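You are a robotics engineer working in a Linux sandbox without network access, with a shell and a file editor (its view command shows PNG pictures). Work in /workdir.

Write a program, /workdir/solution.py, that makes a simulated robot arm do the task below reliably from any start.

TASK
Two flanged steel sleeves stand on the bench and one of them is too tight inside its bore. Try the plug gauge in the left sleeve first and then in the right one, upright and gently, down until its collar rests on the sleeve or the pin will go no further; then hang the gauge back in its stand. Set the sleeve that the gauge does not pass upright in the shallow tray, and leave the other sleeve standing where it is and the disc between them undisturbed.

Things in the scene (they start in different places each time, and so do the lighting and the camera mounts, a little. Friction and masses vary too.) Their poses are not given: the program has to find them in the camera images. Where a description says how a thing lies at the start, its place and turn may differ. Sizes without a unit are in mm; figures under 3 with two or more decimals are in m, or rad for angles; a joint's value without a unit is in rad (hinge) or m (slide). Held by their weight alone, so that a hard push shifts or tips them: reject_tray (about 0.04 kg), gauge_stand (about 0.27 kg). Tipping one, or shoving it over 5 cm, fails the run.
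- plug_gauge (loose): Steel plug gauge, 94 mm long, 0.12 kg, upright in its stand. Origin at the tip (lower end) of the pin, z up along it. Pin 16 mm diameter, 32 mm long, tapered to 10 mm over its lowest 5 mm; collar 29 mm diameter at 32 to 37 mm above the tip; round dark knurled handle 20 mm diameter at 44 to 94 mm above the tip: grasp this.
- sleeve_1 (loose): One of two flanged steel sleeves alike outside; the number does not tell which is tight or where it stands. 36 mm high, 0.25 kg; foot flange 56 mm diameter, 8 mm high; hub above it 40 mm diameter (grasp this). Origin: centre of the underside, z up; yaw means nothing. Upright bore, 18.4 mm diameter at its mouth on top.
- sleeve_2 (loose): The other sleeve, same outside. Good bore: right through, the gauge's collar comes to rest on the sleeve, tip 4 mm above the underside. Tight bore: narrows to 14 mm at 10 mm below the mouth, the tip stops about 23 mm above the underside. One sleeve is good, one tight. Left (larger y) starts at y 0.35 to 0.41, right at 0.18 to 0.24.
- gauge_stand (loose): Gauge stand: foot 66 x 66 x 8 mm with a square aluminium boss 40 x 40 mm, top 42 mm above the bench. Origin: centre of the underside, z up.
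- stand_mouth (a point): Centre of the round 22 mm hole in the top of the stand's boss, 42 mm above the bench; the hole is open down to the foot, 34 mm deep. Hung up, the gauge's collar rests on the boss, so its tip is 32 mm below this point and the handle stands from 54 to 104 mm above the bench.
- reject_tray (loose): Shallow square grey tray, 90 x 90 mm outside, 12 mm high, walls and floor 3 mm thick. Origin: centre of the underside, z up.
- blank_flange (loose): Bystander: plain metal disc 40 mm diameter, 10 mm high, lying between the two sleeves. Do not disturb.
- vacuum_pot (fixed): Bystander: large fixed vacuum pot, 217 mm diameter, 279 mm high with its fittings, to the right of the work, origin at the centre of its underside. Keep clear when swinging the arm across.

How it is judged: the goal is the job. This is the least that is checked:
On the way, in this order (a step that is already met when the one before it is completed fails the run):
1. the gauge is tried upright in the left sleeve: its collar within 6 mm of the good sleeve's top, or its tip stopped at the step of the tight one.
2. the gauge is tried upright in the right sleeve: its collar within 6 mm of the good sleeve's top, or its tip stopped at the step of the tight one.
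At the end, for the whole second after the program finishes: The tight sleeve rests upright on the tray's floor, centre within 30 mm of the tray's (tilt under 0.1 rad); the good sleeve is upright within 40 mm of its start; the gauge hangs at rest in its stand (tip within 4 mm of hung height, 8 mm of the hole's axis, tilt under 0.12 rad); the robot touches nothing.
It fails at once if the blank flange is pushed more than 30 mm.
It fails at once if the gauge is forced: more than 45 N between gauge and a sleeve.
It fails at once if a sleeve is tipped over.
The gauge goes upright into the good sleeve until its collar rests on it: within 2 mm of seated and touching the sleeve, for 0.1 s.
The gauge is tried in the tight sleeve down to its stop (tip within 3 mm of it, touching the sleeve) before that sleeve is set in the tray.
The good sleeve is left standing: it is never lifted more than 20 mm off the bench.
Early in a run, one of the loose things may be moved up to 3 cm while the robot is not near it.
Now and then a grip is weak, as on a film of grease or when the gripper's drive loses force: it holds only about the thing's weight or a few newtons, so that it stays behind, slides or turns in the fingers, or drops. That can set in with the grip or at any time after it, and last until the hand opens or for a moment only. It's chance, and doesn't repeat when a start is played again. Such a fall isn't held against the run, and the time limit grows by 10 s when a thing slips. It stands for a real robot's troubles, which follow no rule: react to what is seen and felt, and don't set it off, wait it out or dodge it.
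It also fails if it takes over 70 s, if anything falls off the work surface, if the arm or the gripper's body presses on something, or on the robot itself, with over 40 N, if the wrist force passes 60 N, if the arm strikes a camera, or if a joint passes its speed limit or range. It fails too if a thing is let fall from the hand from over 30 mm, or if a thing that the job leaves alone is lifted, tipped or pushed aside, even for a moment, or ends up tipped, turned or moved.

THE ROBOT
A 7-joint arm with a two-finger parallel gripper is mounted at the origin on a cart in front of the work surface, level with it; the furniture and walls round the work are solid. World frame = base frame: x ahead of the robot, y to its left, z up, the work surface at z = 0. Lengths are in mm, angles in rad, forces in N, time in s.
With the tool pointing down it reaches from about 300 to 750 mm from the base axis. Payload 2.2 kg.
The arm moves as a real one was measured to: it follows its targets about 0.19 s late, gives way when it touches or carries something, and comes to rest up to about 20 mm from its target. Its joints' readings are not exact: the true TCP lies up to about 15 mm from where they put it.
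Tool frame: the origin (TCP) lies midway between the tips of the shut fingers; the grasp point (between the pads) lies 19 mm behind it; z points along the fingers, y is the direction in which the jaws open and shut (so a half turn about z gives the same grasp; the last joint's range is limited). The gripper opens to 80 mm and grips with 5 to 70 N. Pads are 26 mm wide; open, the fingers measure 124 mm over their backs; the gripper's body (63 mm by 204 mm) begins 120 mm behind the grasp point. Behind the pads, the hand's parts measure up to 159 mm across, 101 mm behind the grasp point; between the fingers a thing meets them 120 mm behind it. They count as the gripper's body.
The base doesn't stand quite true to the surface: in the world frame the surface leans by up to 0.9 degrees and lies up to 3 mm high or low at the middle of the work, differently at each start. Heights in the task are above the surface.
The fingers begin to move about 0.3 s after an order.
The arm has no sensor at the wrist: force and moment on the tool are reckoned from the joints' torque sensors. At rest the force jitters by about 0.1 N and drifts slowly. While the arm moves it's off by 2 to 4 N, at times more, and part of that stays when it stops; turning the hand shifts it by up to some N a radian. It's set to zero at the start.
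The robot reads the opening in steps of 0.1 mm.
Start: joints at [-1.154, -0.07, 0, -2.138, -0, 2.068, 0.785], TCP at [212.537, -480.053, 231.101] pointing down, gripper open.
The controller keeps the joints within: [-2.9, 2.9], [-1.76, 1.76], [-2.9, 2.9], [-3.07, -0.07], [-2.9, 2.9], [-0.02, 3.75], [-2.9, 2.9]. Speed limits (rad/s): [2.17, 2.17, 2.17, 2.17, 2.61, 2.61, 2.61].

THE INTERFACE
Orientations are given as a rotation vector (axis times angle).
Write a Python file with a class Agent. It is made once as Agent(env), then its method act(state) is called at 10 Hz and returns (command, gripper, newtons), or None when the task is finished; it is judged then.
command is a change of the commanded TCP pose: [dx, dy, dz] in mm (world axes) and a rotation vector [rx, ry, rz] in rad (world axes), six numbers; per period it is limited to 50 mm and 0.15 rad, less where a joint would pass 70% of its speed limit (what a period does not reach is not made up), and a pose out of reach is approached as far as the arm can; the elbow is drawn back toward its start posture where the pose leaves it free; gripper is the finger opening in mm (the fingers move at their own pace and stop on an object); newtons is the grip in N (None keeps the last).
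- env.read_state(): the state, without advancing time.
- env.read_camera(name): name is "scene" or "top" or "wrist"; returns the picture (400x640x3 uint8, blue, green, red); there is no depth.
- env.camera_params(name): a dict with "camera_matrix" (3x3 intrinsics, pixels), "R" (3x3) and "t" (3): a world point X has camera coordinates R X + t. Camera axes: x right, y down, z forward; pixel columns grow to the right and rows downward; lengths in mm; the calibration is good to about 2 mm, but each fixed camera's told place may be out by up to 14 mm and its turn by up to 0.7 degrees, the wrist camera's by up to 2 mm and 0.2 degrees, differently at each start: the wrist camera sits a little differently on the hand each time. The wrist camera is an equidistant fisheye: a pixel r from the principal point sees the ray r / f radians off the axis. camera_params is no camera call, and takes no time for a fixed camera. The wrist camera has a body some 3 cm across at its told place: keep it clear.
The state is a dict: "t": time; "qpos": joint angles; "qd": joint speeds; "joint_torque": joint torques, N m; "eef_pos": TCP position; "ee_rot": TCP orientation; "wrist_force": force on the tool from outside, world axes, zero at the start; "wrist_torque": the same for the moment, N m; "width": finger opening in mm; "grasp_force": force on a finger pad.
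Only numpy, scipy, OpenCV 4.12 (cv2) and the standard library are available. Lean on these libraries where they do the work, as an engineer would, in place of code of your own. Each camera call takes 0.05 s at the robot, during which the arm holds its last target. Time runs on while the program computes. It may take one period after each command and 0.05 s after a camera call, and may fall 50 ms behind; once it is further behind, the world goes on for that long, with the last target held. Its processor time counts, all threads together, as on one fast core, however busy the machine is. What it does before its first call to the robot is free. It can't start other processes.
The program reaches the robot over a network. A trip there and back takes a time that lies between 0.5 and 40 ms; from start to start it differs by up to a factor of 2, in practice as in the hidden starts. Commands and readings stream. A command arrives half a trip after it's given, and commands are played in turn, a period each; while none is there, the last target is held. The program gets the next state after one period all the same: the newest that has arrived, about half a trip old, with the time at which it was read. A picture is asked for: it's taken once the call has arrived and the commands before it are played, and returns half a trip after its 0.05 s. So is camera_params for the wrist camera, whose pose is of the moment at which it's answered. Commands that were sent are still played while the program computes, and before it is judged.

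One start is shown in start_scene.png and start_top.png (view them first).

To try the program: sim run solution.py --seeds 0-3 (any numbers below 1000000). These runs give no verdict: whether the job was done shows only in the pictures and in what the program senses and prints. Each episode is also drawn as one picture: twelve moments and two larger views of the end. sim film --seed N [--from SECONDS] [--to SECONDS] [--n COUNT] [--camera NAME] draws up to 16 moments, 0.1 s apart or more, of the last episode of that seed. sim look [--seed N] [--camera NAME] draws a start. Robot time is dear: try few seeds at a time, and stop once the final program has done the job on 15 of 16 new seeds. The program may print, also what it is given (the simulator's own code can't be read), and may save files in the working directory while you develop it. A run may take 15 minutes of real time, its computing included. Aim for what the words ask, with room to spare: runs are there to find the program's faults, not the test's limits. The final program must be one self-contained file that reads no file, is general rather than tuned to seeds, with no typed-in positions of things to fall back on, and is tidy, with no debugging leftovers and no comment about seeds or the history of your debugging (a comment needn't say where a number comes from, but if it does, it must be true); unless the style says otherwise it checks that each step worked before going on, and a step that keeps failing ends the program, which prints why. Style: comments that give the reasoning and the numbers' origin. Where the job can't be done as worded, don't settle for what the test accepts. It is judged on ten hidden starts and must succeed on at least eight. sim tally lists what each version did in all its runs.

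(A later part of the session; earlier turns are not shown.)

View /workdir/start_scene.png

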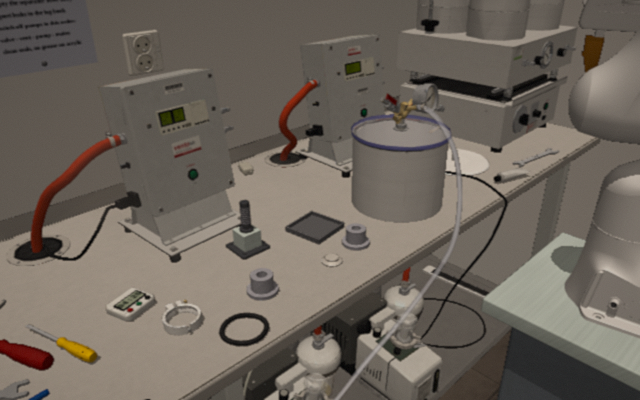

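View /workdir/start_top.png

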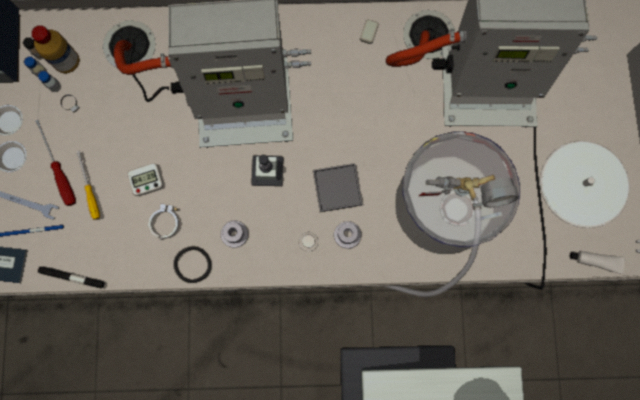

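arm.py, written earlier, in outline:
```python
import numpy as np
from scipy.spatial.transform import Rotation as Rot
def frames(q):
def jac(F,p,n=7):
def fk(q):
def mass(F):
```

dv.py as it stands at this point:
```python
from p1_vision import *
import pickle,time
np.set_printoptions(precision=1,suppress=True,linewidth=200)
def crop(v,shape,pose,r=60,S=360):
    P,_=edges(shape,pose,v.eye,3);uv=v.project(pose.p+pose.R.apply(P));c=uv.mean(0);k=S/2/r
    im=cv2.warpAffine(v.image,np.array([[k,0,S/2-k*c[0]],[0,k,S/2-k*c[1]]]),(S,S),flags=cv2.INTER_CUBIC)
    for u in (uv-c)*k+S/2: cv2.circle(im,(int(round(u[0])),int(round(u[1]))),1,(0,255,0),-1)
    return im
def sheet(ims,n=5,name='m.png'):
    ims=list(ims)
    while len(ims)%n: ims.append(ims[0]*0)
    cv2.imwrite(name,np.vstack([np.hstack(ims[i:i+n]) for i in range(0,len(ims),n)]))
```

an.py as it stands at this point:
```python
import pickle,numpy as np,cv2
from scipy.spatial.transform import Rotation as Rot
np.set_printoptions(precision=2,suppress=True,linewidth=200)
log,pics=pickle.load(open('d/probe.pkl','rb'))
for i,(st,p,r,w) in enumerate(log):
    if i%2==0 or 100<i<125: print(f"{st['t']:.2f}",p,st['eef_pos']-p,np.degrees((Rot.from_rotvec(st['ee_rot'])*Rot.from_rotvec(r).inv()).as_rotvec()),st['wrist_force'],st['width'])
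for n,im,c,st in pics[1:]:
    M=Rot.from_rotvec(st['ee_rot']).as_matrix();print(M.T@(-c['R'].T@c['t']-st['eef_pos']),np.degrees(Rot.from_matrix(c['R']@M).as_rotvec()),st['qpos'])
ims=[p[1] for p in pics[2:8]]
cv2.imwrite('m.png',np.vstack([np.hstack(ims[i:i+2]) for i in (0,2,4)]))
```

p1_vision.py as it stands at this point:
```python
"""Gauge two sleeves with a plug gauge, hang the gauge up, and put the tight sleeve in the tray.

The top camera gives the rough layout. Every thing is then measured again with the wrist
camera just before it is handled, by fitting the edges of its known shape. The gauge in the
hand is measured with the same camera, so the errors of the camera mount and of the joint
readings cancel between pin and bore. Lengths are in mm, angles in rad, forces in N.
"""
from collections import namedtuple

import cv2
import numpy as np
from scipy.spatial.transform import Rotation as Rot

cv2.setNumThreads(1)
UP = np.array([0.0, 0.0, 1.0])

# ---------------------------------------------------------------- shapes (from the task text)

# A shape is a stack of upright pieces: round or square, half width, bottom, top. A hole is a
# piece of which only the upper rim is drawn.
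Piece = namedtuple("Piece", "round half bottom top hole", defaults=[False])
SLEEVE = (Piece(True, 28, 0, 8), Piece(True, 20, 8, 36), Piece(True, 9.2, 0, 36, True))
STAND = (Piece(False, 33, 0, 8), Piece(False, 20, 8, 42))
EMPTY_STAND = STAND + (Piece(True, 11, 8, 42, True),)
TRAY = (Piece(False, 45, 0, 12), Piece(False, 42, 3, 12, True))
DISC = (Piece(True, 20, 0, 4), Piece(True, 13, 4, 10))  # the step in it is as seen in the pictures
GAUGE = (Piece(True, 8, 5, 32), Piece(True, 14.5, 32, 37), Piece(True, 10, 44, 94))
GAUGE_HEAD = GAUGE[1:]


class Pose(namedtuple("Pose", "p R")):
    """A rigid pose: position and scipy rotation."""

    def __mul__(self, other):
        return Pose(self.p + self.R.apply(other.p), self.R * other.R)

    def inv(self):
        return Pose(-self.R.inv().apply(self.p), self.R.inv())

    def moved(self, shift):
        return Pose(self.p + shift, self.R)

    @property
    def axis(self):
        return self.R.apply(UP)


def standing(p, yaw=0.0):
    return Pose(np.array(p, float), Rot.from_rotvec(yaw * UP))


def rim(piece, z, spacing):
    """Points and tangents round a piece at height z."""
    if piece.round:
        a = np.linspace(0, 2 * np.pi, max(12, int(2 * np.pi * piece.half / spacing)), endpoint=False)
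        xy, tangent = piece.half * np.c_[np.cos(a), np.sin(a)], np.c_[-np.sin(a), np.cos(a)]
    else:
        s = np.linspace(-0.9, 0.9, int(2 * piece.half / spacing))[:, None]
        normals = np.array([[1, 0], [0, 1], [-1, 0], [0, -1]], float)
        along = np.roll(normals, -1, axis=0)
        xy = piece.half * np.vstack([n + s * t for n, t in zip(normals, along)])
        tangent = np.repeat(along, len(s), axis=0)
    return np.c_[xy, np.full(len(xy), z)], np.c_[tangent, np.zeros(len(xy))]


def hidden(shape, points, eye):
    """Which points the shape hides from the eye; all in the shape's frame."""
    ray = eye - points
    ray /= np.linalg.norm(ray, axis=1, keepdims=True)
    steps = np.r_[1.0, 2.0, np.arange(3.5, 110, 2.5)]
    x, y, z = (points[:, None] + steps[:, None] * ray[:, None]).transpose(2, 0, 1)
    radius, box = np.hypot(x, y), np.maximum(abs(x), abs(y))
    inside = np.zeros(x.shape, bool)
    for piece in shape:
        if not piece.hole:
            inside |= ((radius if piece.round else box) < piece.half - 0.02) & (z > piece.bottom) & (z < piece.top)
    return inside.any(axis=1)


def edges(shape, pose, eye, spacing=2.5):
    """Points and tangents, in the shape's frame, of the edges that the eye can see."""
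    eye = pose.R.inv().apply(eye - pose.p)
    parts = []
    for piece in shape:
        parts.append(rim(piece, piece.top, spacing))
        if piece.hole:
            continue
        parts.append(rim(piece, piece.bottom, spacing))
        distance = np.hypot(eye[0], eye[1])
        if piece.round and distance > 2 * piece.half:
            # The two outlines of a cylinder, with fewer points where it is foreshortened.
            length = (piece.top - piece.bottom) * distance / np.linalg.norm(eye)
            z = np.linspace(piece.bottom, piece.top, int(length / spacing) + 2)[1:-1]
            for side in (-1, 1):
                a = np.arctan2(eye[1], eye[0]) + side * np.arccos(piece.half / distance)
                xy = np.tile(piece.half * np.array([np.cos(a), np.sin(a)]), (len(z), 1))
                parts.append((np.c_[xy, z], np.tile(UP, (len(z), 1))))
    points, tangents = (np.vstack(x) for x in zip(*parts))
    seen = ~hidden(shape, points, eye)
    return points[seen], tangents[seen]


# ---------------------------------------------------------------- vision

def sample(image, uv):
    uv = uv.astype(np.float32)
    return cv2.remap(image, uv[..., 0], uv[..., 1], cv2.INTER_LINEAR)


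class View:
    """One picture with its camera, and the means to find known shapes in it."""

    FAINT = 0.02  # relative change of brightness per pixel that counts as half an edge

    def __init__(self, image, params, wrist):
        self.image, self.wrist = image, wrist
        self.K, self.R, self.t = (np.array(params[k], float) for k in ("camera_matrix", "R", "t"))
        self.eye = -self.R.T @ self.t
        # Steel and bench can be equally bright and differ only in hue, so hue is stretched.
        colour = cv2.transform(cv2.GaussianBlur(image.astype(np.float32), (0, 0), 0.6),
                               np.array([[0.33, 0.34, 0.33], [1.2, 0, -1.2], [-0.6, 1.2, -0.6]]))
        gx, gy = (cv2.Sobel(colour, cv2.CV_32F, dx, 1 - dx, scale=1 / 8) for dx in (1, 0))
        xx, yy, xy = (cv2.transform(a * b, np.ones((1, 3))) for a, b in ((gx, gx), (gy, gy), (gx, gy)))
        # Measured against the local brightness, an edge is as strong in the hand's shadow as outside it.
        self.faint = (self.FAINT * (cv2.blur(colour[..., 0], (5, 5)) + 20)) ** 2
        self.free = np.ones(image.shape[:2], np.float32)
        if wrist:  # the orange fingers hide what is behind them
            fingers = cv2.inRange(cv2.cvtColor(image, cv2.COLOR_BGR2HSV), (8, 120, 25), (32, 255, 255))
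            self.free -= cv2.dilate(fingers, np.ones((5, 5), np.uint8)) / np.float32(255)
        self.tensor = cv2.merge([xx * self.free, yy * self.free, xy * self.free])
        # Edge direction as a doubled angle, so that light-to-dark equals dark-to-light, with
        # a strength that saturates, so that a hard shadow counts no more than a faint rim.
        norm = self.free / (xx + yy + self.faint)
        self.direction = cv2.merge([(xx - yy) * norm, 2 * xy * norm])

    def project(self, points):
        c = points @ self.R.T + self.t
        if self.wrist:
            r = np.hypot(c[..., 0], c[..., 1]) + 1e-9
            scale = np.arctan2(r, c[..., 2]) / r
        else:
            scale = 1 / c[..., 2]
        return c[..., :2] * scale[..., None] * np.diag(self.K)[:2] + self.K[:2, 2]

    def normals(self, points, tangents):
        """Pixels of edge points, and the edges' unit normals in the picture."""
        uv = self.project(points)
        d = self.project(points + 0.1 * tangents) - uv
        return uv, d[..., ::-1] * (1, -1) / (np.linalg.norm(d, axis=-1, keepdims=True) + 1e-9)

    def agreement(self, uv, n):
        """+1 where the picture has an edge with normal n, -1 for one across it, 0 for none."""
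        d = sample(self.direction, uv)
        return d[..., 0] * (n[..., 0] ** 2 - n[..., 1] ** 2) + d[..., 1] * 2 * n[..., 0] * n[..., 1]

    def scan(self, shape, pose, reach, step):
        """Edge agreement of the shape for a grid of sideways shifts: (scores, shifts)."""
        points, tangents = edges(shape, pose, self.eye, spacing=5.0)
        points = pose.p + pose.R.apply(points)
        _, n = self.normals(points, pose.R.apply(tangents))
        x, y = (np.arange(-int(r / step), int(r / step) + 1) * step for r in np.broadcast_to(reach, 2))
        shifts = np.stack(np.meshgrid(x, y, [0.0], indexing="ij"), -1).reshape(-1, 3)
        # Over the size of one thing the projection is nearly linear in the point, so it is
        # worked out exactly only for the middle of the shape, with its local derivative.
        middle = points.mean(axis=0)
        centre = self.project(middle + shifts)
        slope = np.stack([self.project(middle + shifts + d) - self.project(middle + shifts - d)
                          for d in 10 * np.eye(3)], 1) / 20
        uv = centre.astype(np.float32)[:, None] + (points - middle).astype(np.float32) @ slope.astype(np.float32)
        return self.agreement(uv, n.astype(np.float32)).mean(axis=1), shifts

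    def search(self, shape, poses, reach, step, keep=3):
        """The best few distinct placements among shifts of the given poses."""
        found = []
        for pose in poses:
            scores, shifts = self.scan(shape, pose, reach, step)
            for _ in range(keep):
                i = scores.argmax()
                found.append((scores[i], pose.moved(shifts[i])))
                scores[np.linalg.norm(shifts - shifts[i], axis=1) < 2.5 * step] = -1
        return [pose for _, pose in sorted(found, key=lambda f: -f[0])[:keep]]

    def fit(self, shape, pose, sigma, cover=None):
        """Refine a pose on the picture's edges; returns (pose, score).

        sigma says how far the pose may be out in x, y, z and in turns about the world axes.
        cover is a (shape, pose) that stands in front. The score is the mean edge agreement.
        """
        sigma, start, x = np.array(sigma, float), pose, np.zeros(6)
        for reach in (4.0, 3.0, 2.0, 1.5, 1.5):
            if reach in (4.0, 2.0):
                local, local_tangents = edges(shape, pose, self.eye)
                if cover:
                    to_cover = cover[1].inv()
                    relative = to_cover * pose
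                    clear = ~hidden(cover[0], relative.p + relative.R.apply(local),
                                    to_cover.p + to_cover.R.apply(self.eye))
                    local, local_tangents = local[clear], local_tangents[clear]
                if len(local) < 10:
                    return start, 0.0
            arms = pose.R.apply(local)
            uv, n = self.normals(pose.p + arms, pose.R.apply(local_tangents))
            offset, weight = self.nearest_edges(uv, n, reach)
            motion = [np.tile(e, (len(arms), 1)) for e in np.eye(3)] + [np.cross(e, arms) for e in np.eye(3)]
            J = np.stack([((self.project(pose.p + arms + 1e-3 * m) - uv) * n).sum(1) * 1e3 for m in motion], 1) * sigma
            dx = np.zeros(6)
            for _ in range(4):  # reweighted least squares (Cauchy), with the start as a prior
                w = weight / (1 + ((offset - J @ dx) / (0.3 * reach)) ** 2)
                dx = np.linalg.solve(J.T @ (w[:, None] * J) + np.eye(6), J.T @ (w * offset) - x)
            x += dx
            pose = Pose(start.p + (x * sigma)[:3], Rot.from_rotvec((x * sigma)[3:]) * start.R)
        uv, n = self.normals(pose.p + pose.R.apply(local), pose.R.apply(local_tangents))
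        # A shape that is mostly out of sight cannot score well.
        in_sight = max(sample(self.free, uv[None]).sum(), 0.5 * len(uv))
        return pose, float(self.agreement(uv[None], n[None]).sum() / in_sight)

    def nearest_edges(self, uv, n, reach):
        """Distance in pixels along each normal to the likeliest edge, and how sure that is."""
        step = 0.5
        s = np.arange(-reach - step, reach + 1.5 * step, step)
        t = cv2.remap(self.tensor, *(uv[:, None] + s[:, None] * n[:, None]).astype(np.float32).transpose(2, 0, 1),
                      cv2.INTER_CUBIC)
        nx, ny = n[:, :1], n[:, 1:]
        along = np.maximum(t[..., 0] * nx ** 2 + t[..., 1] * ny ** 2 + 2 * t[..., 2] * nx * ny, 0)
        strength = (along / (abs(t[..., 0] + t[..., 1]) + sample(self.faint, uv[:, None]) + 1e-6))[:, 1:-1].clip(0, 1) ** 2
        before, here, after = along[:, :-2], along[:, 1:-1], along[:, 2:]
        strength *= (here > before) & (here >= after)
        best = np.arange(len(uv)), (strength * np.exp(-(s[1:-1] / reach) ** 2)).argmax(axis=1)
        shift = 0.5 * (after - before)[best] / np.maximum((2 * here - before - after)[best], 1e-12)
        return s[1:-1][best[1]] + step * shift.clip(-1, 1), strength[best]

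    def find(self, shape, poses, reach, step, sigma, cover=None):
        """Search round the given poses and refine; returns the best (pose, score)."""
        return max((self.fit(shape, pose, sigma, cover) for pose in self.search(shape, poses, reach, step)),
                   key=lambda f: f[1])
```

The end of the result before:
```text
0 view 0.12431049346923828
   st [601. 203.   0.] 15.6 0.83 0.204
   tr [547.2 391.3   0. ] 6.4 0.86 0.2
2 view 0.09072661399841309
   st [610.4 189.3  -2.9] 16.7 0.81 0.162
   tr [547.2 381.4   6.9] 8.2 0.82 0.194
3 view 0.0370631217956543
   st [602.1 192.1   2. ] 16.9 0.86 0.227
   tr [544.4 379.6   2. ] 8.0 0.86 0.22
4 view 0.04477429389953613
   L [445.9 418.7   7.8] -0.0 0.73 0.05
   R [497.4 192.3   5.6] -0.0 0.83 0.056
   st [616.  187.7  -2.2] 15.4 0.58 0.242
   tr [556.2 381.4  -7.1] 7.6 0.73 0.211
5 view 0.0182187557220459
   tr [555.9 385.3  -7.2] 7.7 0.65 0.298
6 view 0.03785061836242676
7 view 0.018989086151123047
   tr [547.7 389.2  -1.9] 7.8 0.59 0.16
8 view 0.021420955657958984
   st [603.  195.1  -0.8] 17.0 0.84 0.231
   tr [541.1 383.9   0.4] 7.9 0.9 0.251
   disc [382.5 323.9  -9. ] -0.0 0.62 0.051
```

```bash
cd /workdir; cat >> p1_vision.py <<'E'

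    def seen_from(self, frame):
        """The same picture, with poses now counted in the given frame."""
        view = copy(self)
        view.R, view.t = self.R @ frame.R.as_matrix(), self.R @ frame.p + self.t
        view.eye = -view.R.T @ view.t
        return view
E
sed -i 's/^from collections import namedtuple/from collections import namedtuple\nfrom copy import copy/' p1_vision.py
cat > p2_arm.py <<'E'


# ---------------------------------------------------------------- arm

# Modified Denavit-Hartenberg table (a, d in m, twist) of a Franka arm, which these readings match.
LINKS = ((0, 0.333, 0), (0, 0, -1), (0, 0.316, 1), (0.0825, 0, 1), (-0.0825, 0.384, -1), (0, 0, 1), (0.088, 0, 1))
FLANGE, TCP = 0.107, 0.3123  # m along the last joint's axis
# The arm's springs and dry friction, fitted to a recorded motion.
JOINT_SPRING = np.diag([40.0, 30, 50, 25, 35, 25, 10])  # N m / rad
FLANGE_SPRING = np.diag([395.0] * 3 + [8.7] * 3)  # N / m, N m / rad
FRICTION = np.array([0.8, 1.1, 0.75, 1.0, 0.67, 0.8, 0.32])  # N m
PERIOD = 0.1


def jacobians(q):
    """Jacobians (m, rad) at the flange and at the TCP."""
    T, origins, axes = np.eye(4), [], []
    for (a, d, twist), angle in zip(LINKS, q):
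        ca, sa, c, s = 1 - abs(twist), twist, np.cos(angle), np.sin(angle)
        T = T @ [[c, -s, 0, a], [s * ca, c * ca, -sa, -d * sa], [s * sa, c * sa, ca, d * ca], [0, 0, 0, 1]]
        origins.append(T[:3, 3])
        axes.append(T[:3, 2])
    origins, axes = np.array(origins), np.array(axes)
    return [np.vstack([np.cross(axes, origins[-1] + out * axes[-1] - origins).T, axes.T]) for out in (FLANGE, TCP)]


def twist(a, b):
    """The shift and turn that take pose a to pose b."""
    return np.r_[b.p - a.p, (b.R * a.R.inv()).as_rotvec()]


def displaced(pose, by):
    return Pose(pose.p + by[:3], Rot.from_rotvec(by[3:]) * pose.R)


def pointing_down(p, yaw):
    """Hand pose with the fingers down and the wrist camera on the side that yaw points to."""
    return Pose(np.array(p, float), Rot.from_rotvec(yaw * UP) * Rot.from_rotvec([np.pi, 0, 0]))


class Arm:
    """Makes the soft, sticky arm follow a reference. Motions are generators of one command a period."""

    def __init__(self, state):
        self.sense(state)
        self.commanded = self.hand
        self.trail = [self.hand] * 5  # the latest references, newest last
        self.bias = np.zeros(6)
        self.opening, self.grip = 80.0, 40.0

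    def sense(self, state):
        self.state = state
        self.hand = Pose(np.array(state["eef_pos"], float), Rot.from_rotvec(state["ee_rot"]))
        self.force = np.array(state["wrist_force"], float)
        self.width = state["width"]
        at_flange, J = jacobians(state["qpos"])
        self.stiffness = JOINT_SPRING + at_flange.T @ FLANGE_SPRING @ at_flange
        self.J = J * np.repeat([1000.0, 1.0], 3)[:, None]
        self.velocity = self.J @ state["qd"]

    @property
    def goal(self):
        return self.trail[-1]

    def step(self, reference, yielding=(0, 0, 0)):
        """One period. Along the world axes marked as yielding, errors are not fought.

        Left alone the arm sticks some 6 mm short. So each joint that has to move is given the
        extra spring deflection that overcomes its friction, and an integrator takes the rest.
        The gains were tuned on the fitted model of the arm.
        """
        self.trail = self.trail[1:] + [reference]
        due = self.trail[1]  # the readings run three periods behind the reference
        pace = twist(self.trail[0], self.trail[2]) / 2
        error = twist(self.hand, due) - 0.2 * pace + 0.35 * (pace - self.velocity * PERIOD)
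        error[:3] *= 1 - np.array(yielding)
        self.bias += 0.14 * np.clip(error, *np.outer([-1, 1], [7] * 3 + [0.02] * 3)) / (1 + 0.025 * pace[:3] @ pace[:3])
        self.bias = np.clip(self.bias, *np.outer([-1, 1], [25] * 3 + [0.08] * 3))
        to_joints = np.linalg.pinv(self.J)
        push = (0.3 * np.tanh(to_joints @ error / 0.002)
                + 1.1 * np.tanh(to_joints @ twist(self.trail[-2], reference) / 0.001))
        unstick = self.J @ np.linalg.solve(self.stiffness, FRICTION * push.clip(-1.2, 1.2))
        command = twist(self.commanded, displaced(reference, 0.3 * error + self.bias + unstick))
        for part, limit in ((command[:3], 49.0), (command[3:], 0.145)):
            part *= min(1.0, limit / (np.linalg.norm(part) + 1e-9))
        self.commanded = displaced(self.commanded, command)
        yield command, self.opening, self.grip

    def hold(self, periods, yielding=(0, 0, 0)):
        for _ in range(periods):
            yield from self.step(self.goal, yielding)

    def move(self, *poses, speed=250.0):
        """Pass through the poses in one motion that starts and stops smoothly."""
        poses = (self.goal,) + poses
        legs = [twist(a, b) for a, b in zip(poses, poses[1:])]
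        lengths = [max(np.linalg.norm(leg[:3]), 300 * np.linalg.norm(leg[3:]), 1e-6) for leg in legs]
        ends = np.cumsum(lengths)
        periods = int(np.ceil((ends[-1] / speed + min(0.45, 0.06 * np.sqrt(ends[-1]))) / PERIOD))
        for u in np.arange(1, periods + 1) / periods:
            s = ends[-1] * u * u * (3 - 2 * u)
            i = min(np.searchsorted(ends, s), len(legs) - 1)
            yield from self.step(displaced(poses[i], legs[i] * (1 - (ends[i] - s) / lengths[i])))

    def settle(self, tolerance, reach=0.0, patience=15):
        """Wait until the point that lies `reach` beyond the TCP rests near its goal."""
        yield from self.hold(3)
        for _ in range(patience):
            off = self.goal.p + reach * self.goal.axis - self.hand.p - reach * self.hand.axis
            if np.linalg.norm(off * (1, 1, 0.5)) < tolerance and np.linalg.norm(self.velocity[:3]) < 7:
                return
            yield from self.hold(1)

    def set_fingers(self, opening):
        """Open or shut, and wait until the fingers have come to rest."""
        self.opening = opening
        yield from self.hold(4)
        for _ in range(12):
            before = self.width
            yield from self.hold(1)
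            if abs(self.width - before) < 0.5:
                return

    def lower_to_touch(self, lowest, free_until, speed=22.0):
        """Lower the hand until it is carried from below, and rest there; returns whether it was.

        Below the height free_until, the part that is entered is left to guide the hand sideways.
        """
        forces = [self.force[2]]
        while self.hand.p[2] > lowest and self.goal.p[2] > lowest - 20:
            guided = int(self.hand.p[2] < free_until)
            yield from self.step(self.goal.moved(-speed * PERIOD * UP), (guided, guided, 1))
            # The force reading wanders by a newton or two as the arm moves, so contact is a
            # clear rise above its recent level, with the hand all but stopped.
            level = np.median(forces[-12:-2] or forces)
            forces.append(self.force[2])
            if self.force[2] - level > 3.5 and self.velocity[2] > -0.4 * speed:
                pressing = np.r_[self.goal.p[:2], self.hand.p[2] - 7]
                self.trail = [Pose(pressing, self.goal.R)] * len(self.trail)
                yield from self.hold(4, (1, 1, 1))
                touched = True
                break
        else:
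            touched = False
        self.trail = [Pose(self.hand.p, self.goal.R)] * len(self.trail)
        return touched
E
cat > p3_task.py <<'E'


# ---------------------------------------------------------------- the job

SEATED, STOPPED, MOUTH = 4.0, 23.0, 36.0  # the tip above a sleeve's underside: good, tight, on the rim
HUNG, STAND_TOP = 10.0, 42.0  # the tip of the hung gauge and the stand's top, above its underside
STAND_WITH_GAUGE = STAND + tuple(p._replace(bottom=p.bottom + HUNG, top=p.top + HUNG) for p in GAUGE_HEAD)
GAUGE_HOLD = 50.0  # TCP above the tip: puts the grasp point on the middle of the handle
SLEEVE_HOLD = 15.0  # TCP above the underside: 7 mm clear of the flange
CARRY = 58.0  # the gauge's tip in transit, 16 mm over the stand
FOUND = 0.45  # least edge score that counts as seeing a thing
# The hand's body (63 x 204) and camera in plan, and the limits of the cell that they keep to:
# the tall instruments at the back of the bench and the vacuum pot on the right.
HAND_OUTLINE = np.array([[32, 102], [-32, 102], [32, -102], [-32, -102], [86, 24], [86, -24]])
CELL_BACK, CELL_RIGHT = 655.0, 95.0
SQUARE_TURNS = np.arange(12) * np.pi / 24


class Setback(Exception):
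    """A step did not work, but may when it is tried again."""


class Failure(Exception):
    """The job cannot be finished."""


def yaw_of(pose):
    x = pose.R.apply([1, 0, 0])
    return np.arctan2(x[1], x[0])


class Agent:
    def __init__(self, env):
        self.env = env
        self.arm = None
        self.things = {}  # latest pose of each thing that stands on the bench
        self.held = None  # pose of the gauge in the hand's frame, while it is held
        self.holder = "stand"  # where the gauge was last put in or taken from
        self.yaw = 0.75 * np.pi  # of the hand
        self.job = self.run()

    def act(self, state):
        if self.arm is None:
            self.arm = Arm(state)
        self.arm.sense(state)
        try:
            return next(self.job, None)
        except Failure as why:
            print("Giving up:", why)
            return None

    def run(self):
        self.survey()
        yield from self.swing_in()
        for _ in range(2):
            passes = {}
            for side in ("left", "right"):
                passes[side] = yield from self.persist(self.try_sleeve, side)
            if passes["left"] != passes["right"]:
                break
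        yield from self.persist(self.hang_gauge)
        if passes["left"] == passes["right"]:
            raise Failure("both sleeves gauge alike")
        tight = "right" if passes["left"] else "left"
        yield from self.persist(self.look_at, "tray", TRAY, 140)
        yield from self.persist(self.reject, tight)
        print(f"Done: the {tight} sleeve is tight and stands in the tray.")

    def persist(self, step, *args):
        for _ in range(4):
            try:
                return (yield from step(*args))
            except Setback as why:
                print(f"{self.arm.state['t']:.1f} s, {step.__name__}: {why}")
        raise Failure(f"{step.__name__} keeps failing")

    # ---- seeing

    def survey(self):
        """Rough layout from the top camera, whose told pose may put things some 30 mm out."""
        wrist = self.env.camera_params("wrist")
        hand, R = self.arm.hand, np.array(wrist["R"])
        self.mount = dict(wrist, R=R @ hand.R.as_matrix(), t=R @ hand.p + wrist["t"])
        top = View(self.env.read_camera("top"), self.env.camera_params("top"), wrist=False)
        flat = (10, 10, 0.01, 0, 0, 0.1)
        # Searched: the arm's reach over the bench, and in y the sleeves' ranges with that error added.
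        for name, shape, y, spread, turns in (
                ("left", SLEEVE, 380, 65, [0]), ("right", SLEEVE, 210, 65, [0]),
                ("stand", STAND_WITH_GAUGE, 295, 175, SQUARE_TURNS[::2]), ("tray", TRAY, 295, 175, SQUARE_TURNS[::2]),
                ("disc", DISC, 295, 80, [0])):
            step = 2.5 if shape[0].round else 4.0
            pose, score = top.find(shape, [standing((500, y, 0), a) for a in turns], (170, spread), step, flat)
            if score < FOUND and name != "disc":
                raise Failure(f"the top camera does not show the {name} (score {score:.2f})")
            self.things[name] = pose

    def picture(self):
        """A wrist picture, counted in the hand's frame and in the world's."""
        in_hand = View(self.env.read_camera("wrist"), self.mount, wrist=True)
        self.arm.sense(self.env.read_state())
        return in_hand, in_hand.seen_from(self.arm.hand.inv())

    def measure(self, view, name, shape, reach):
        """Find a thing near where it was last seen; returns whether it is there."""
        last = self.things[name]
        cover = (GAUGE, self.arm.hand * self.held) if self.held else None
        turns = [0] if shape[0].round else [-0.13, 0, 0.13]
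        guesses = [standing(last.p, yaw_of(last) + a) for a in turns]
        pose, score = view.find(shape, guesses, reach, 2.5, (10, 10, 6, 0, 0, 0.1), cover)
        if score >= FOUND:
            self.things[name] = pose
        return score >= FOUND

    def look_at(self, name, shape, height, reach=50):
        """Measure a thing from close by, with the TCP `height` above the bench.

        The hand stands 30 mm back, so that neither fingers nor gauge hide the thing. If the
        thing is not where it was expected, it is looked at again from the right place.
        """
        for _ in range(3):
            expected = self.things[name].p
            self.choose_yaw(expected)
            back = 30 * np.array([np.cos(self.yaw), np.sin(self.yaw), 0])
            yield from self.arm.move(pointing_down(expected - back + height * UP, self.yaw))
            yield from self.arm.settle(8)
            in_hand, view = self.picture()
            if self.held:
                self.check_gauge(in_hand)
            if not self.measure(view, name, shape, reach):
                raise Setback(f"cannot see the {name}")
            if np.linalg.norm(self.things[name].p - expected) < 20:
                break
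        return view

    def check_gauge(self, in_hand):
        """Measure the gauge between the fingers; returns how far it has moved there."""
        if abs(self.arm.width - 20) > 3:
            self.held = None
            raise Setback("the gauge is not between the fingers")
        guesses = [self.held.moved(d * UP) for d in (0, -6, 6, -12, 12)]
        pose, score = max((in_hand.fit(GAUGE, g, (3, 1.5, 4, 0.005, 0.02, 0)) for g in guesses), key=lambda f: f[1])
        shift = np.linalg.norm(pose.p - self.held.p)
        self.held = pose
        return shift

    # ---- moving

    def swing_in(self):
        """From the start to the work, 60 mm above the 279 mm of the vacuum pot."""
        start, stand = self.arm.hand, self.things["stand"].p
        self.choose_yaw(stand)
        turn = self.yaw - yaw_of(start)
        self.arm.opening = 64.0
        yield from self.arm.move(
            pointing_down(np.r_[0.9 * start.p[:2], 300], yaw_of(start) + 0.1 * turn),
            pointing_down((360, -200, 345), yaw_of(start) + 0.4 * turn),
            pointing_down((400, 130, 345), yaw_of(start) + 0.8 * turn),
            pointing_down((0.5 * (stand[0] + 420), max(stand[1], 220), 260), self.yaw), speed=420)

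    def choose_yaw(self, p, obstacles=()):
        """Turn the hand as little as keeps its body in the cell and its fingers off the obstacles."""
        def cost(yaw):
            c, s = np.cos(yaw), np.sin(yaw)
            body = p[:2] + HAND_OUTLINE @ [[c, s], [-s, c]]
            outside = max(body[:, 0].max() - CELL_BACK, 0) + max(CELL_RIGHT - body[:, 1].min(), 0)
            fingers = p[:2] + np.outer([-45, 45], [-s, c])
            crowded = sum(max(radius + 25 - np.linalg.norm(fingers - centre[:2], axis=1).min(), 0)
                          for centre, radius in obstacles)
            return outside + crowded + 5 * abs(yaw - self.yaw)
        self.yaw = min(np.radians(np.arange(70, 211, 5)), key=cost)

    def hand_for_tip(self, tip):
        """The hand pose that holds the gauge upright with its tip at the given point."""
        hand = pointing_down(tip, self.yaw)
        R = Rot.align_vectors([UP], [hand.R.apply(self.held.axis)])[0] * hand.R
        return Pose(tip - R.apply(self.held.p), R)

    def rise_to(self, z):
        yield from self.arm.move(self.arm.goal.moved(max(z - self.arm.goal.p[2], 0) * UP), speed=120)

    # ---- the gauge

    def take_gauge(self):
        arm = self.arm
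        arm.opening = 64.0
        before = self.things["stand"].p
        view = yield from self.look_at("stand", STAND_WITH_GAUGE, 140, reach=75)
        shift = self.things["stand"].p - before
        for name in ("left", "right", "tray", "disc"):
            self.things[name] = self.things[name].moved(shift)
        gauge, score = view.fit(GAUGE_HEAD, self.things["stand"].moved(HUNG * UP), (2, 2, 0.5, 0.02, 0.02, 0))
        grasp = pointing_down(gauge.p + GAUGE_HOLD * gauge.axis, self.yaw)
        yield from arm.move(grasp.moved(60 * UP), grasp, speed=130)
        yield from arm.settle(1.5)
        yield from arm.set_fingers(0.0)
        self.held = arm.hand.inv() * gauge
        self.check_gauge(self.picture()[0])
        yield from self.lift_gauge()

    def lift_gauge(self):
        yield from self.rise_to(self.things[self.holder].p[2] + CARRY + self.held.p[2])
        yield from self.arm.hold(2)
        self.check_gauge(self.picture()[0])

    def insert(self, name, shape, mouth, deepest):
        """Lower the gauge into a bore until it rests; returns the tip's height over the part's underside."""
        arm = self.arm
        if not self.held:
            yield from self.take_gauge()
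        yield from self.look_at(name, shape, CARRY + self.held.p[2])
        base = self.things[name].p
        over = self.hand_for_tip(base + (mouth + 9) * UP)
        yield from arm.move(over, speed=120)
        yield from arm.settle(1.0, reach=self.held.p[2])
        self.holder = name
        at_mouth = over.p[2] - 9
        touched = yield from arm.lower_to_touch(at_mouth - mouth + deepest - 8, at_mouth - 6)
        self.check_gauge(self.picture()[0])
        tip = (arm.hand * self.held).p - base
        if not touched or tip[2] > mouth - 6.5:
            yield from self.lift_gauge()
            raise Setback("the pin stopped on the rim" if touched else "the gauge met nothing")
        return tip[2]

    def try_sleeve(self, side):
        """Returns whether the gauge passes."""
        height = yield from self.insert(side, SLEEVE, MOUTH, SEATED)
        print(f"The tip stops {height:.1f} mm above the underside of the {side} sleeve.")
        yield from self.lift_gauge()
        return height < (SEATED + STOPPED) / 2

    def hang_gauge(self):
        height = yield from self.insert("stand", EMPTY_STAND, STAND_TOP, HUNG)
        print("hung", height)
        yield from self.arm.set_fingers(50.0)
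        self.held = None
        yield from self.rise_to(self.things["stand"].p[2] + 140)

    # ---- the sleeve

    def reject(self, side):
        arm = self.arm
        arm.opening = 66.0
        yield from self.look_at(side, SLEEVE, 130)
        sleeve = self.things[side].p
        other = "left" if side == "right" else "right"
        self.choose_yaw(sleeve, [(self.things[n].p, r) for n, r in (("stand", 40), (other, 28), ("disc", 15))])
        grasp = pointing_down(sleeve + SLEEVE_HOLD * UP, self.yaw)
        yield from arm.move(grasp.moved(105 * UP), grasp.moved(35 * UP), speed=170)
        yield from arm.settle(4)
        self.measure(self.picture()[1], side, SLEEVE, 5)
        grasp = pointing_down(self.things[side].p + SLEEVE_HOLD * UP, self.yaw)
        yield from arm.move(grasp, speed=100)
        yield from arm.settle(1.5)
        yield from arm.set_fingers(0.0)
        tray = self.things["tray"].p
        yield from self.rise_to(grasp.p[2] + 120)
        self.picture()
        self.choose_yaw(tray, [(self.things["stand"].p, 40)])
        over = pointing_down(tray + (SLEEVE_HOLD + 20) * UP, self.yaw)
        yield from arm.move(over.moved(100 * UP), over)
        yield from arm.settle(3)
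        self.picture()
        yield from arm.lower_to_touch(over.p[2] - 30, -np.inf)
        yield from arm.set_fingers(62.0)
        yield from self.rise_to(tray[2] + 120)
        yield from arm.settle(8)
        self.picture()
E
cat > devtail.py <<'E'


# ======== development logging
import pickle as _pk, time as _tm, os as _os
_A = Agent
_V = dict(views=[], fits=[], log=[])
_oi, _of = View.__init__, View.fit
def _ni(s, image, params, wrist):
    _oi(s, image, params, wrist); s.idx = len(_V['views']); _V['views'].append((image, params, wrist, _V['log'][-1][0]['t'] if _V['log'] else 0))
def _nf(s, shape, pose, sigma, cover=None):
    r = _of(s, shape, pose, sigma, cover)
    _V['fits'].append((s.idx, s.R, s.t, [tuple(p) for p in shape], pose.p, pose.R.as_rotvec(), sigma, r[0].p, r[0].R.as_rotvec(), r[1])); return r
View.__init__, View.fit = _ni, _nf
class Agent(_A):
    def act(self, state):
        try: r = _A.act(self, state)
        except Exception:
            import traceback; print(traceback.format_exc()); r = None
        g = self.job; st = []
        while g is not None and getattr(g, 'gi_frame', None): st.append(g.gi_code.co_name); g = g.gi_yieldfrom
        a = self.arm
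        _V['log'].append((state, a.goal.p, a.commanded.p, a.opening, '/'.join(st[1:-1]), a.goal.R.as_rotvec()))
        if r is None or state['t'] > 69:
            if not hasattr(self, 'fn'): self.fn = '/workdir/d/run_%d.pkl' % (_tm.time() * 10)
            if r is None or len(_V['log']) % 20 == 0: _pk.dump(_V, open(self.fn, 'wb'))
            if r is None: print(self.fn)
        return r
E
cat > mk.sh <<'E'
cat p1_vision.py p2_arm.py p3_task.py > solution.py; cat solution.py devtail.py > dev.py
E
cat > show.py <<'E'
import sys,glob,pickle
from dv import *
import dv
def load(i):
    f=sorted(glob.glob('d/run_*.pkl'))[i] if isinstance(i,int) else i
    return pickle.load(open(f,'rb'))
def best(V):
    B={}
    for f in V['fits']:
        k=(f[0],tuple(f[3]),tuple(f[2].round()),tuple(f[6]))
        if k not in B or f[9]>B[k][9]: B[k]=f
    return list(B.values())
def mkview(V,f):
    im,p,w,t=V['views'][f[0]];return View(im,dict(p,R=f[1],t=f[2]),w)
if __name__=='__main__':
    V=load(int(sys.argv[1]));mode=sys.argv[2]
    if mode=='fits':
        out=[]
        for f in best(V):
            v=mkview(V,f);sh=[Piece(*p) for p in f[3]];po=Pose(f[7],Rot.from_rotvec(f[8]));t=V['views'][f[0]][3]
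            print(len(out),f[0],round(t,1),sh[0].half,len(sh),f[7],np.degrees(po.axis[:2]),round(f[9],2))
            im=crop(v,sh,po,65 if v.wrist else 35,300);cv2.putText(im,f"{len(out)} t{t:.1f} {f[9]:.2f}",(3,16),0,.55,(0,0,255),2);out.append(im)
        sheet(out,6)
    elif mode=='ph':
        last=None
        for st,g,c,o,n,_ in V['log']:
            if n!=last: print(f"{st['t']:.1f}",n,st['eef_pos'],st['eef_pos']-g,st['width'].__round__(1));last=n
    else:
        for st,g,c,o,n,_ in V['log']:
            if float(sys.argv[2])<=st['t']<=float(sys.argv[3]): print(f"{st['t']:.2f}",st['eef_pos'],st['eef_pos']-g,c-g,st['wrist_force'],round(st['width'],1),round(st['grasp_force'],1),n[-30:])
E
sh mk.sh; sim run dev.py --seeds 0; python3 show.py -1 fits;python3 show.py -1 ph
```

View /workdir/m.png

```text
seed 0: ran (49.65 s, 0.69 s of it while the program computed)
  peaks (forces smoothed over 0.04 s; joint_speed as a share of its limit): {'wrist_N': 5.54, 'joint_speed': 0.52}
  printed:
    The tip stops 28.2 mm above the underside of the left sleeve.
    The tip stops 7.0 mm above the underside of the right sleeve.
    hung 10.987403621660267
    Done: the left sleeve is tight and stands in the tray.
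    /workdir/d/run_17992176091.pkl
seed 0 drawn, picture: /workdir/pics/film_3_0.png
1 run
0 0 0 28 3 [434.7 412.    0. ] [0. 0.] 0.71
1 0 0 33 4 [601.  203.1   0. ] [0. 0.] 0.83
2 0 0 45 2 [547.2 391.3   0. ] [0. 0.] 0.86
3 0 0 20 2 [391.  333.1  -0. ] [0. 0.] 0.43
4 1 5.9 33 4 [603.4 191.4   1.8] [0. 0.] 0.89
5 1 5.9 14.5 2 [603.2 191.6  11.8] [ 0.2 -0.3] 0.77
6 2 8.5 8 3 [ 0.8 -0.8 54.6] [-0.6 -0.4] 0.73
7 3 9.7 8 3 [-0.1 -0.6 55.1] [-0.3 -0.4] 0.51
8 4 11.7 8 3 [-0.8 -1.2 54.6] [ 0.3 -0.4] 0.76
9 4 11.7 28 3 [448.5 418.1  -2. ] [0. 0.] 0.74
10 5 12.9 8 3 [-0.8 -1.2 53.6] [ 0.7 -0.3] 0.75
11 5 12.9 28 3 [448.4 417.6  -3.7] [0. 0.] 0.77
12 6 17.2 8 3 [ 0.1 -1.2 50. ] [ 1.1 -0.3] 0.69
13 7 18.0 8 3 [ 0.1 -0.8 49.7] [ 1.5 -0.3] 0.68
14 8 20.1 8 3 [ 1.4 -0.6 48.2] [ 1.2 -0.3] 0.74
15 8 20.1 28 3 [491.2 190.8  -0.1] [0. 0.] 0.75
16 9 24.3 8 3 [ 1.3 -0.7 47.7] [ 1.3 -0.3] 0.78
17 10 25.5 8 3 [ 1.4 -0.9 46.9] [ 1.6 -0.3] 0.62
18 11 27.4 8 3 [ 0.7 -0.7 47.5] [ 1.9 -0.2] 0.49
19 11 27.4 33 3 [602.8 191.6   3.1] [0. 0.] 0.92
20 12 32.4 8 3 [ 0.6 -0.6 47.1] [ 2.1 -0.2] 0.75
21 13 36.2 45 2 [551.2 383.3   5. ] [0. 0.] 0.73
22 14 37.4 28 3 [448.5 415.9  -2.4] [0. 0.] 0.66
23 15 39.2 28 3 [444.6 418.6   6.6] [0. 0.] 0.64
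0.0 swing_in/move [ 212.5 -480.1  230.2] [ 0.5 -1.2 -1.8] 80.4
4.1 persist/try_sleeve/insert/take_gauge/look_at/move [503.3 216.1 260.6] [-9.6 -3.5  3. ] 64.0
5.3 persist/try_sleeve/insert/take_gauge/look_at/settle/hold [618.4 195.4 146.8] [-12.1  -2.4   6.8] 64.0
6.0 persist/try_sleeve/insert/take_gauge/move [628.8 196.1 138.3] [-0.3 -1.4 -0.7] 64.0
7.3 persist/try_sleeve/insert/take_gauge/settle/hold [602.  190.4  70. ] [-1.3 -0.9  8.2] 64.0
7.6 persist/try_sleeve/insert/take_gauge/set_fingers/hold [602.6 190.8  60.5] [-0.7 -0.4 -1.3] 64.0
8.6 persist/try_sleeve/insert/take_gauge/lift_gauge/rise_to/move [603.3 191.3  61.1] [-0.   0.1 -2.5] 17.0
9.6 persist/try_sleeve/insert/take_gauge/lift_gauge/hold [603.8 191.5 108.5] [ 0.5  0.2 -5.9] 17.0
9.8 persist/try_sleeve/insert/look_at/move [604.2 191.1 114.8] [ 2.6 -2.8  0.4] 17.0
11.3 persist/try_sleeve/insert/look_at/settle/hold [471.6 385.1 115.6] [  4.9 -10.    0.7] 17.0
11.8 persist/try_sleeve/insert/look_at/move [467.1 394.1 115.2] [-1.3 -3.7  0.8] 17.0
12.3 persist/try_sleeve/insert/look_at/settle/hold [469.9 403.1 114.8] [-8.2 -9.8  3.8] 17.0
13.0 persist/try_sleeve/insert/move [478.  412.  111.9] [ 1.6 -1.2  1.7] 17.0
13.8 persist/try_sleeve/insert/settle/hold [456.  421.   97.6] [7.5 1.8 2.7] 17.0
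15.6 persist/try_sleeve/insert/lower_to_touch [450.3 419.6  94.7] [1.8 0.5 2. ] 17.0
16.9 persist/try_sleeve/insert/lower_to_touch/hold [447.9 419.1  74.5] [-0.6 -0.   7. ] 17.0
17.3 persist/try_sleeve/lift_gauge/rise_to/move [447.9 419.1  74.5] [ 0.   0.  -2.2] 17.0
17.9 persist/try_sleeve/lift_gauge/hold [447.3 418.8  95.7] [-0.6 -0.3 -8.6] 17.0
18.1 persist/try_sleeve/insert/look_at/move [447.7 419.  105.4] [-1.1  3.1  1. ] 17.0
19.7 persist/try_sleeve/insert/look_at/settle/hold [510.9 178.5 110.2] [-3.5 10.3  0.7] 17.0
20.2 persist/try_sleeve/insert/move [513.1 169.9 110.6] [-0.2  0.5  2. ] 17.0
20.9 persist/try_sleeve/insert/settle/hold [496.4 186.5  98.3] [ 2.9 -3.1  5.3] 17.0
21.9 persist/try_sleeve/insert/lower_to_touch [493.  189.3  94.6] [-0.5 -0.3  3.7] 17.0
24.0 persist/try_sleeve/insert/lower_to_touch/hold [493.2 190.7  54.6] [-0.3  1.   7. ] 17.0
24.4 persist/try_sleeve/lift_gauge/rise_to/move [493.1 190.8  54.6] [ 0.   0.  -1.8] 17.0
25.4 persist/try_sleeve/lift_gauge/hold [493.1 190.7  99.5] [-0.  -0.1 -6.1] 17.0
25.6 persist/hang_gauge/insert/look_at/move [493.  191.4 105.8] [-2.2  0.6  0.2] 17.0
27.1 persist/hang_gauge/insert/look_at/settle/hold [622.  190.2 104.8] [-11.4  -1.2  -1.9] 17.0
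27.5 persist/hang_gauge/insert/move [632.4 192.  104.2] [ 1.1  0.5 -2.1] 17.0
28.1 persist/hang_gauge/insert/settle/hold [617.3 193.8 101.1] [12.1  1.3 -0.5] 17.0
29.9 persist/hang_gauge/insert/lower_to_touch [606.6 192.5 101. ] [1.4 0.  1.6] 17.0
32.1 persist/hang_gauge/insert/lower_to_touch/hold [601.5 191.9  60.9] [-3.6 -0.5  7. ] 17.0
32.5 persist/hang_gauge/set_fingers/hold [602.3 192.   61.1] [0. 0. 0.] 17.0
33.5 persist/hang_gauge/rise_to/move [602.3 192.   61.3] [ 0.1  0.  -1.4] 50.0
34.7 persist/look_at/move [601.3 191.6 139.2] [-0.6 -3.5 -3.8] 50.0
36.0 persist/look_at/settle/hold [576.8 366.8 142.6] [ -2.9 -12.8   0.7] 50.0
36.3 persist/reject/look_at/move [576.4 378.6 142. ] [ 0.2 -2.3  0.7] 50.0
37.2 persist/reject/look_at/settle/hold [494.  417.3 129.4] [15.6 -0.2  3.1] 66.0
37.5 persist/reject/move [478.7 417.1 128.4] [ 2.5 -0.4  2.8] 66.0
38.7 persist/reject/settle/hold [446.8 412.2  57.4] [-1.6 -3.7  9.8] 66.0
39.3 persist/reject/move [448.3 414.9  48.3] [ 0.1 -1.2  2.6] 66.0
40.0 persist/reject/settle/hold [445.8 418.6  30.4] [ 1.2 -0.   8.7] 66.0
40.3 persist/reject/set_fingers/hold [445.5 418.5  21.4] [ 0.9 -0.1 -0.2] 66.0
41.1 persist/reject/rise_to/move [445.4 418.6  21.4] [ 0.8  0.  -1.8] 37.5
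42.6 persist/reject/move [444.3 418.  134.4] [-3.7  0.5 -7.2] 37.5
43.9 persist/reject/settle/hold [550.3 383.3  48.4] [-0.9  0.   8.4] 37.5
44.4 persist/reject/lower_to_touch [550.  382.9  37.4] [-1.2 -0.4 -0.4] 37.5
45.5 persist/reject/lower_to_touch/hold [553.  384.7  24.7] [1.8 1.5 7. ] 37.5
45.9 persist/reject/set_fingers/hold [553.  384.8  24.7] [0. 0. 0.] 37.5
46.7 persist/reject/rise_to/move [553.6 385.8  27. ] [0.6 1.  0.6] 62.0
48.0 persist/reject/settle/hold [553.  386.2 119.3] [ 0.   1.4 -5.7] 62.0
48.3  [553.5 386.1 126.3] [0.5 1.4 1.3] 62.0
```

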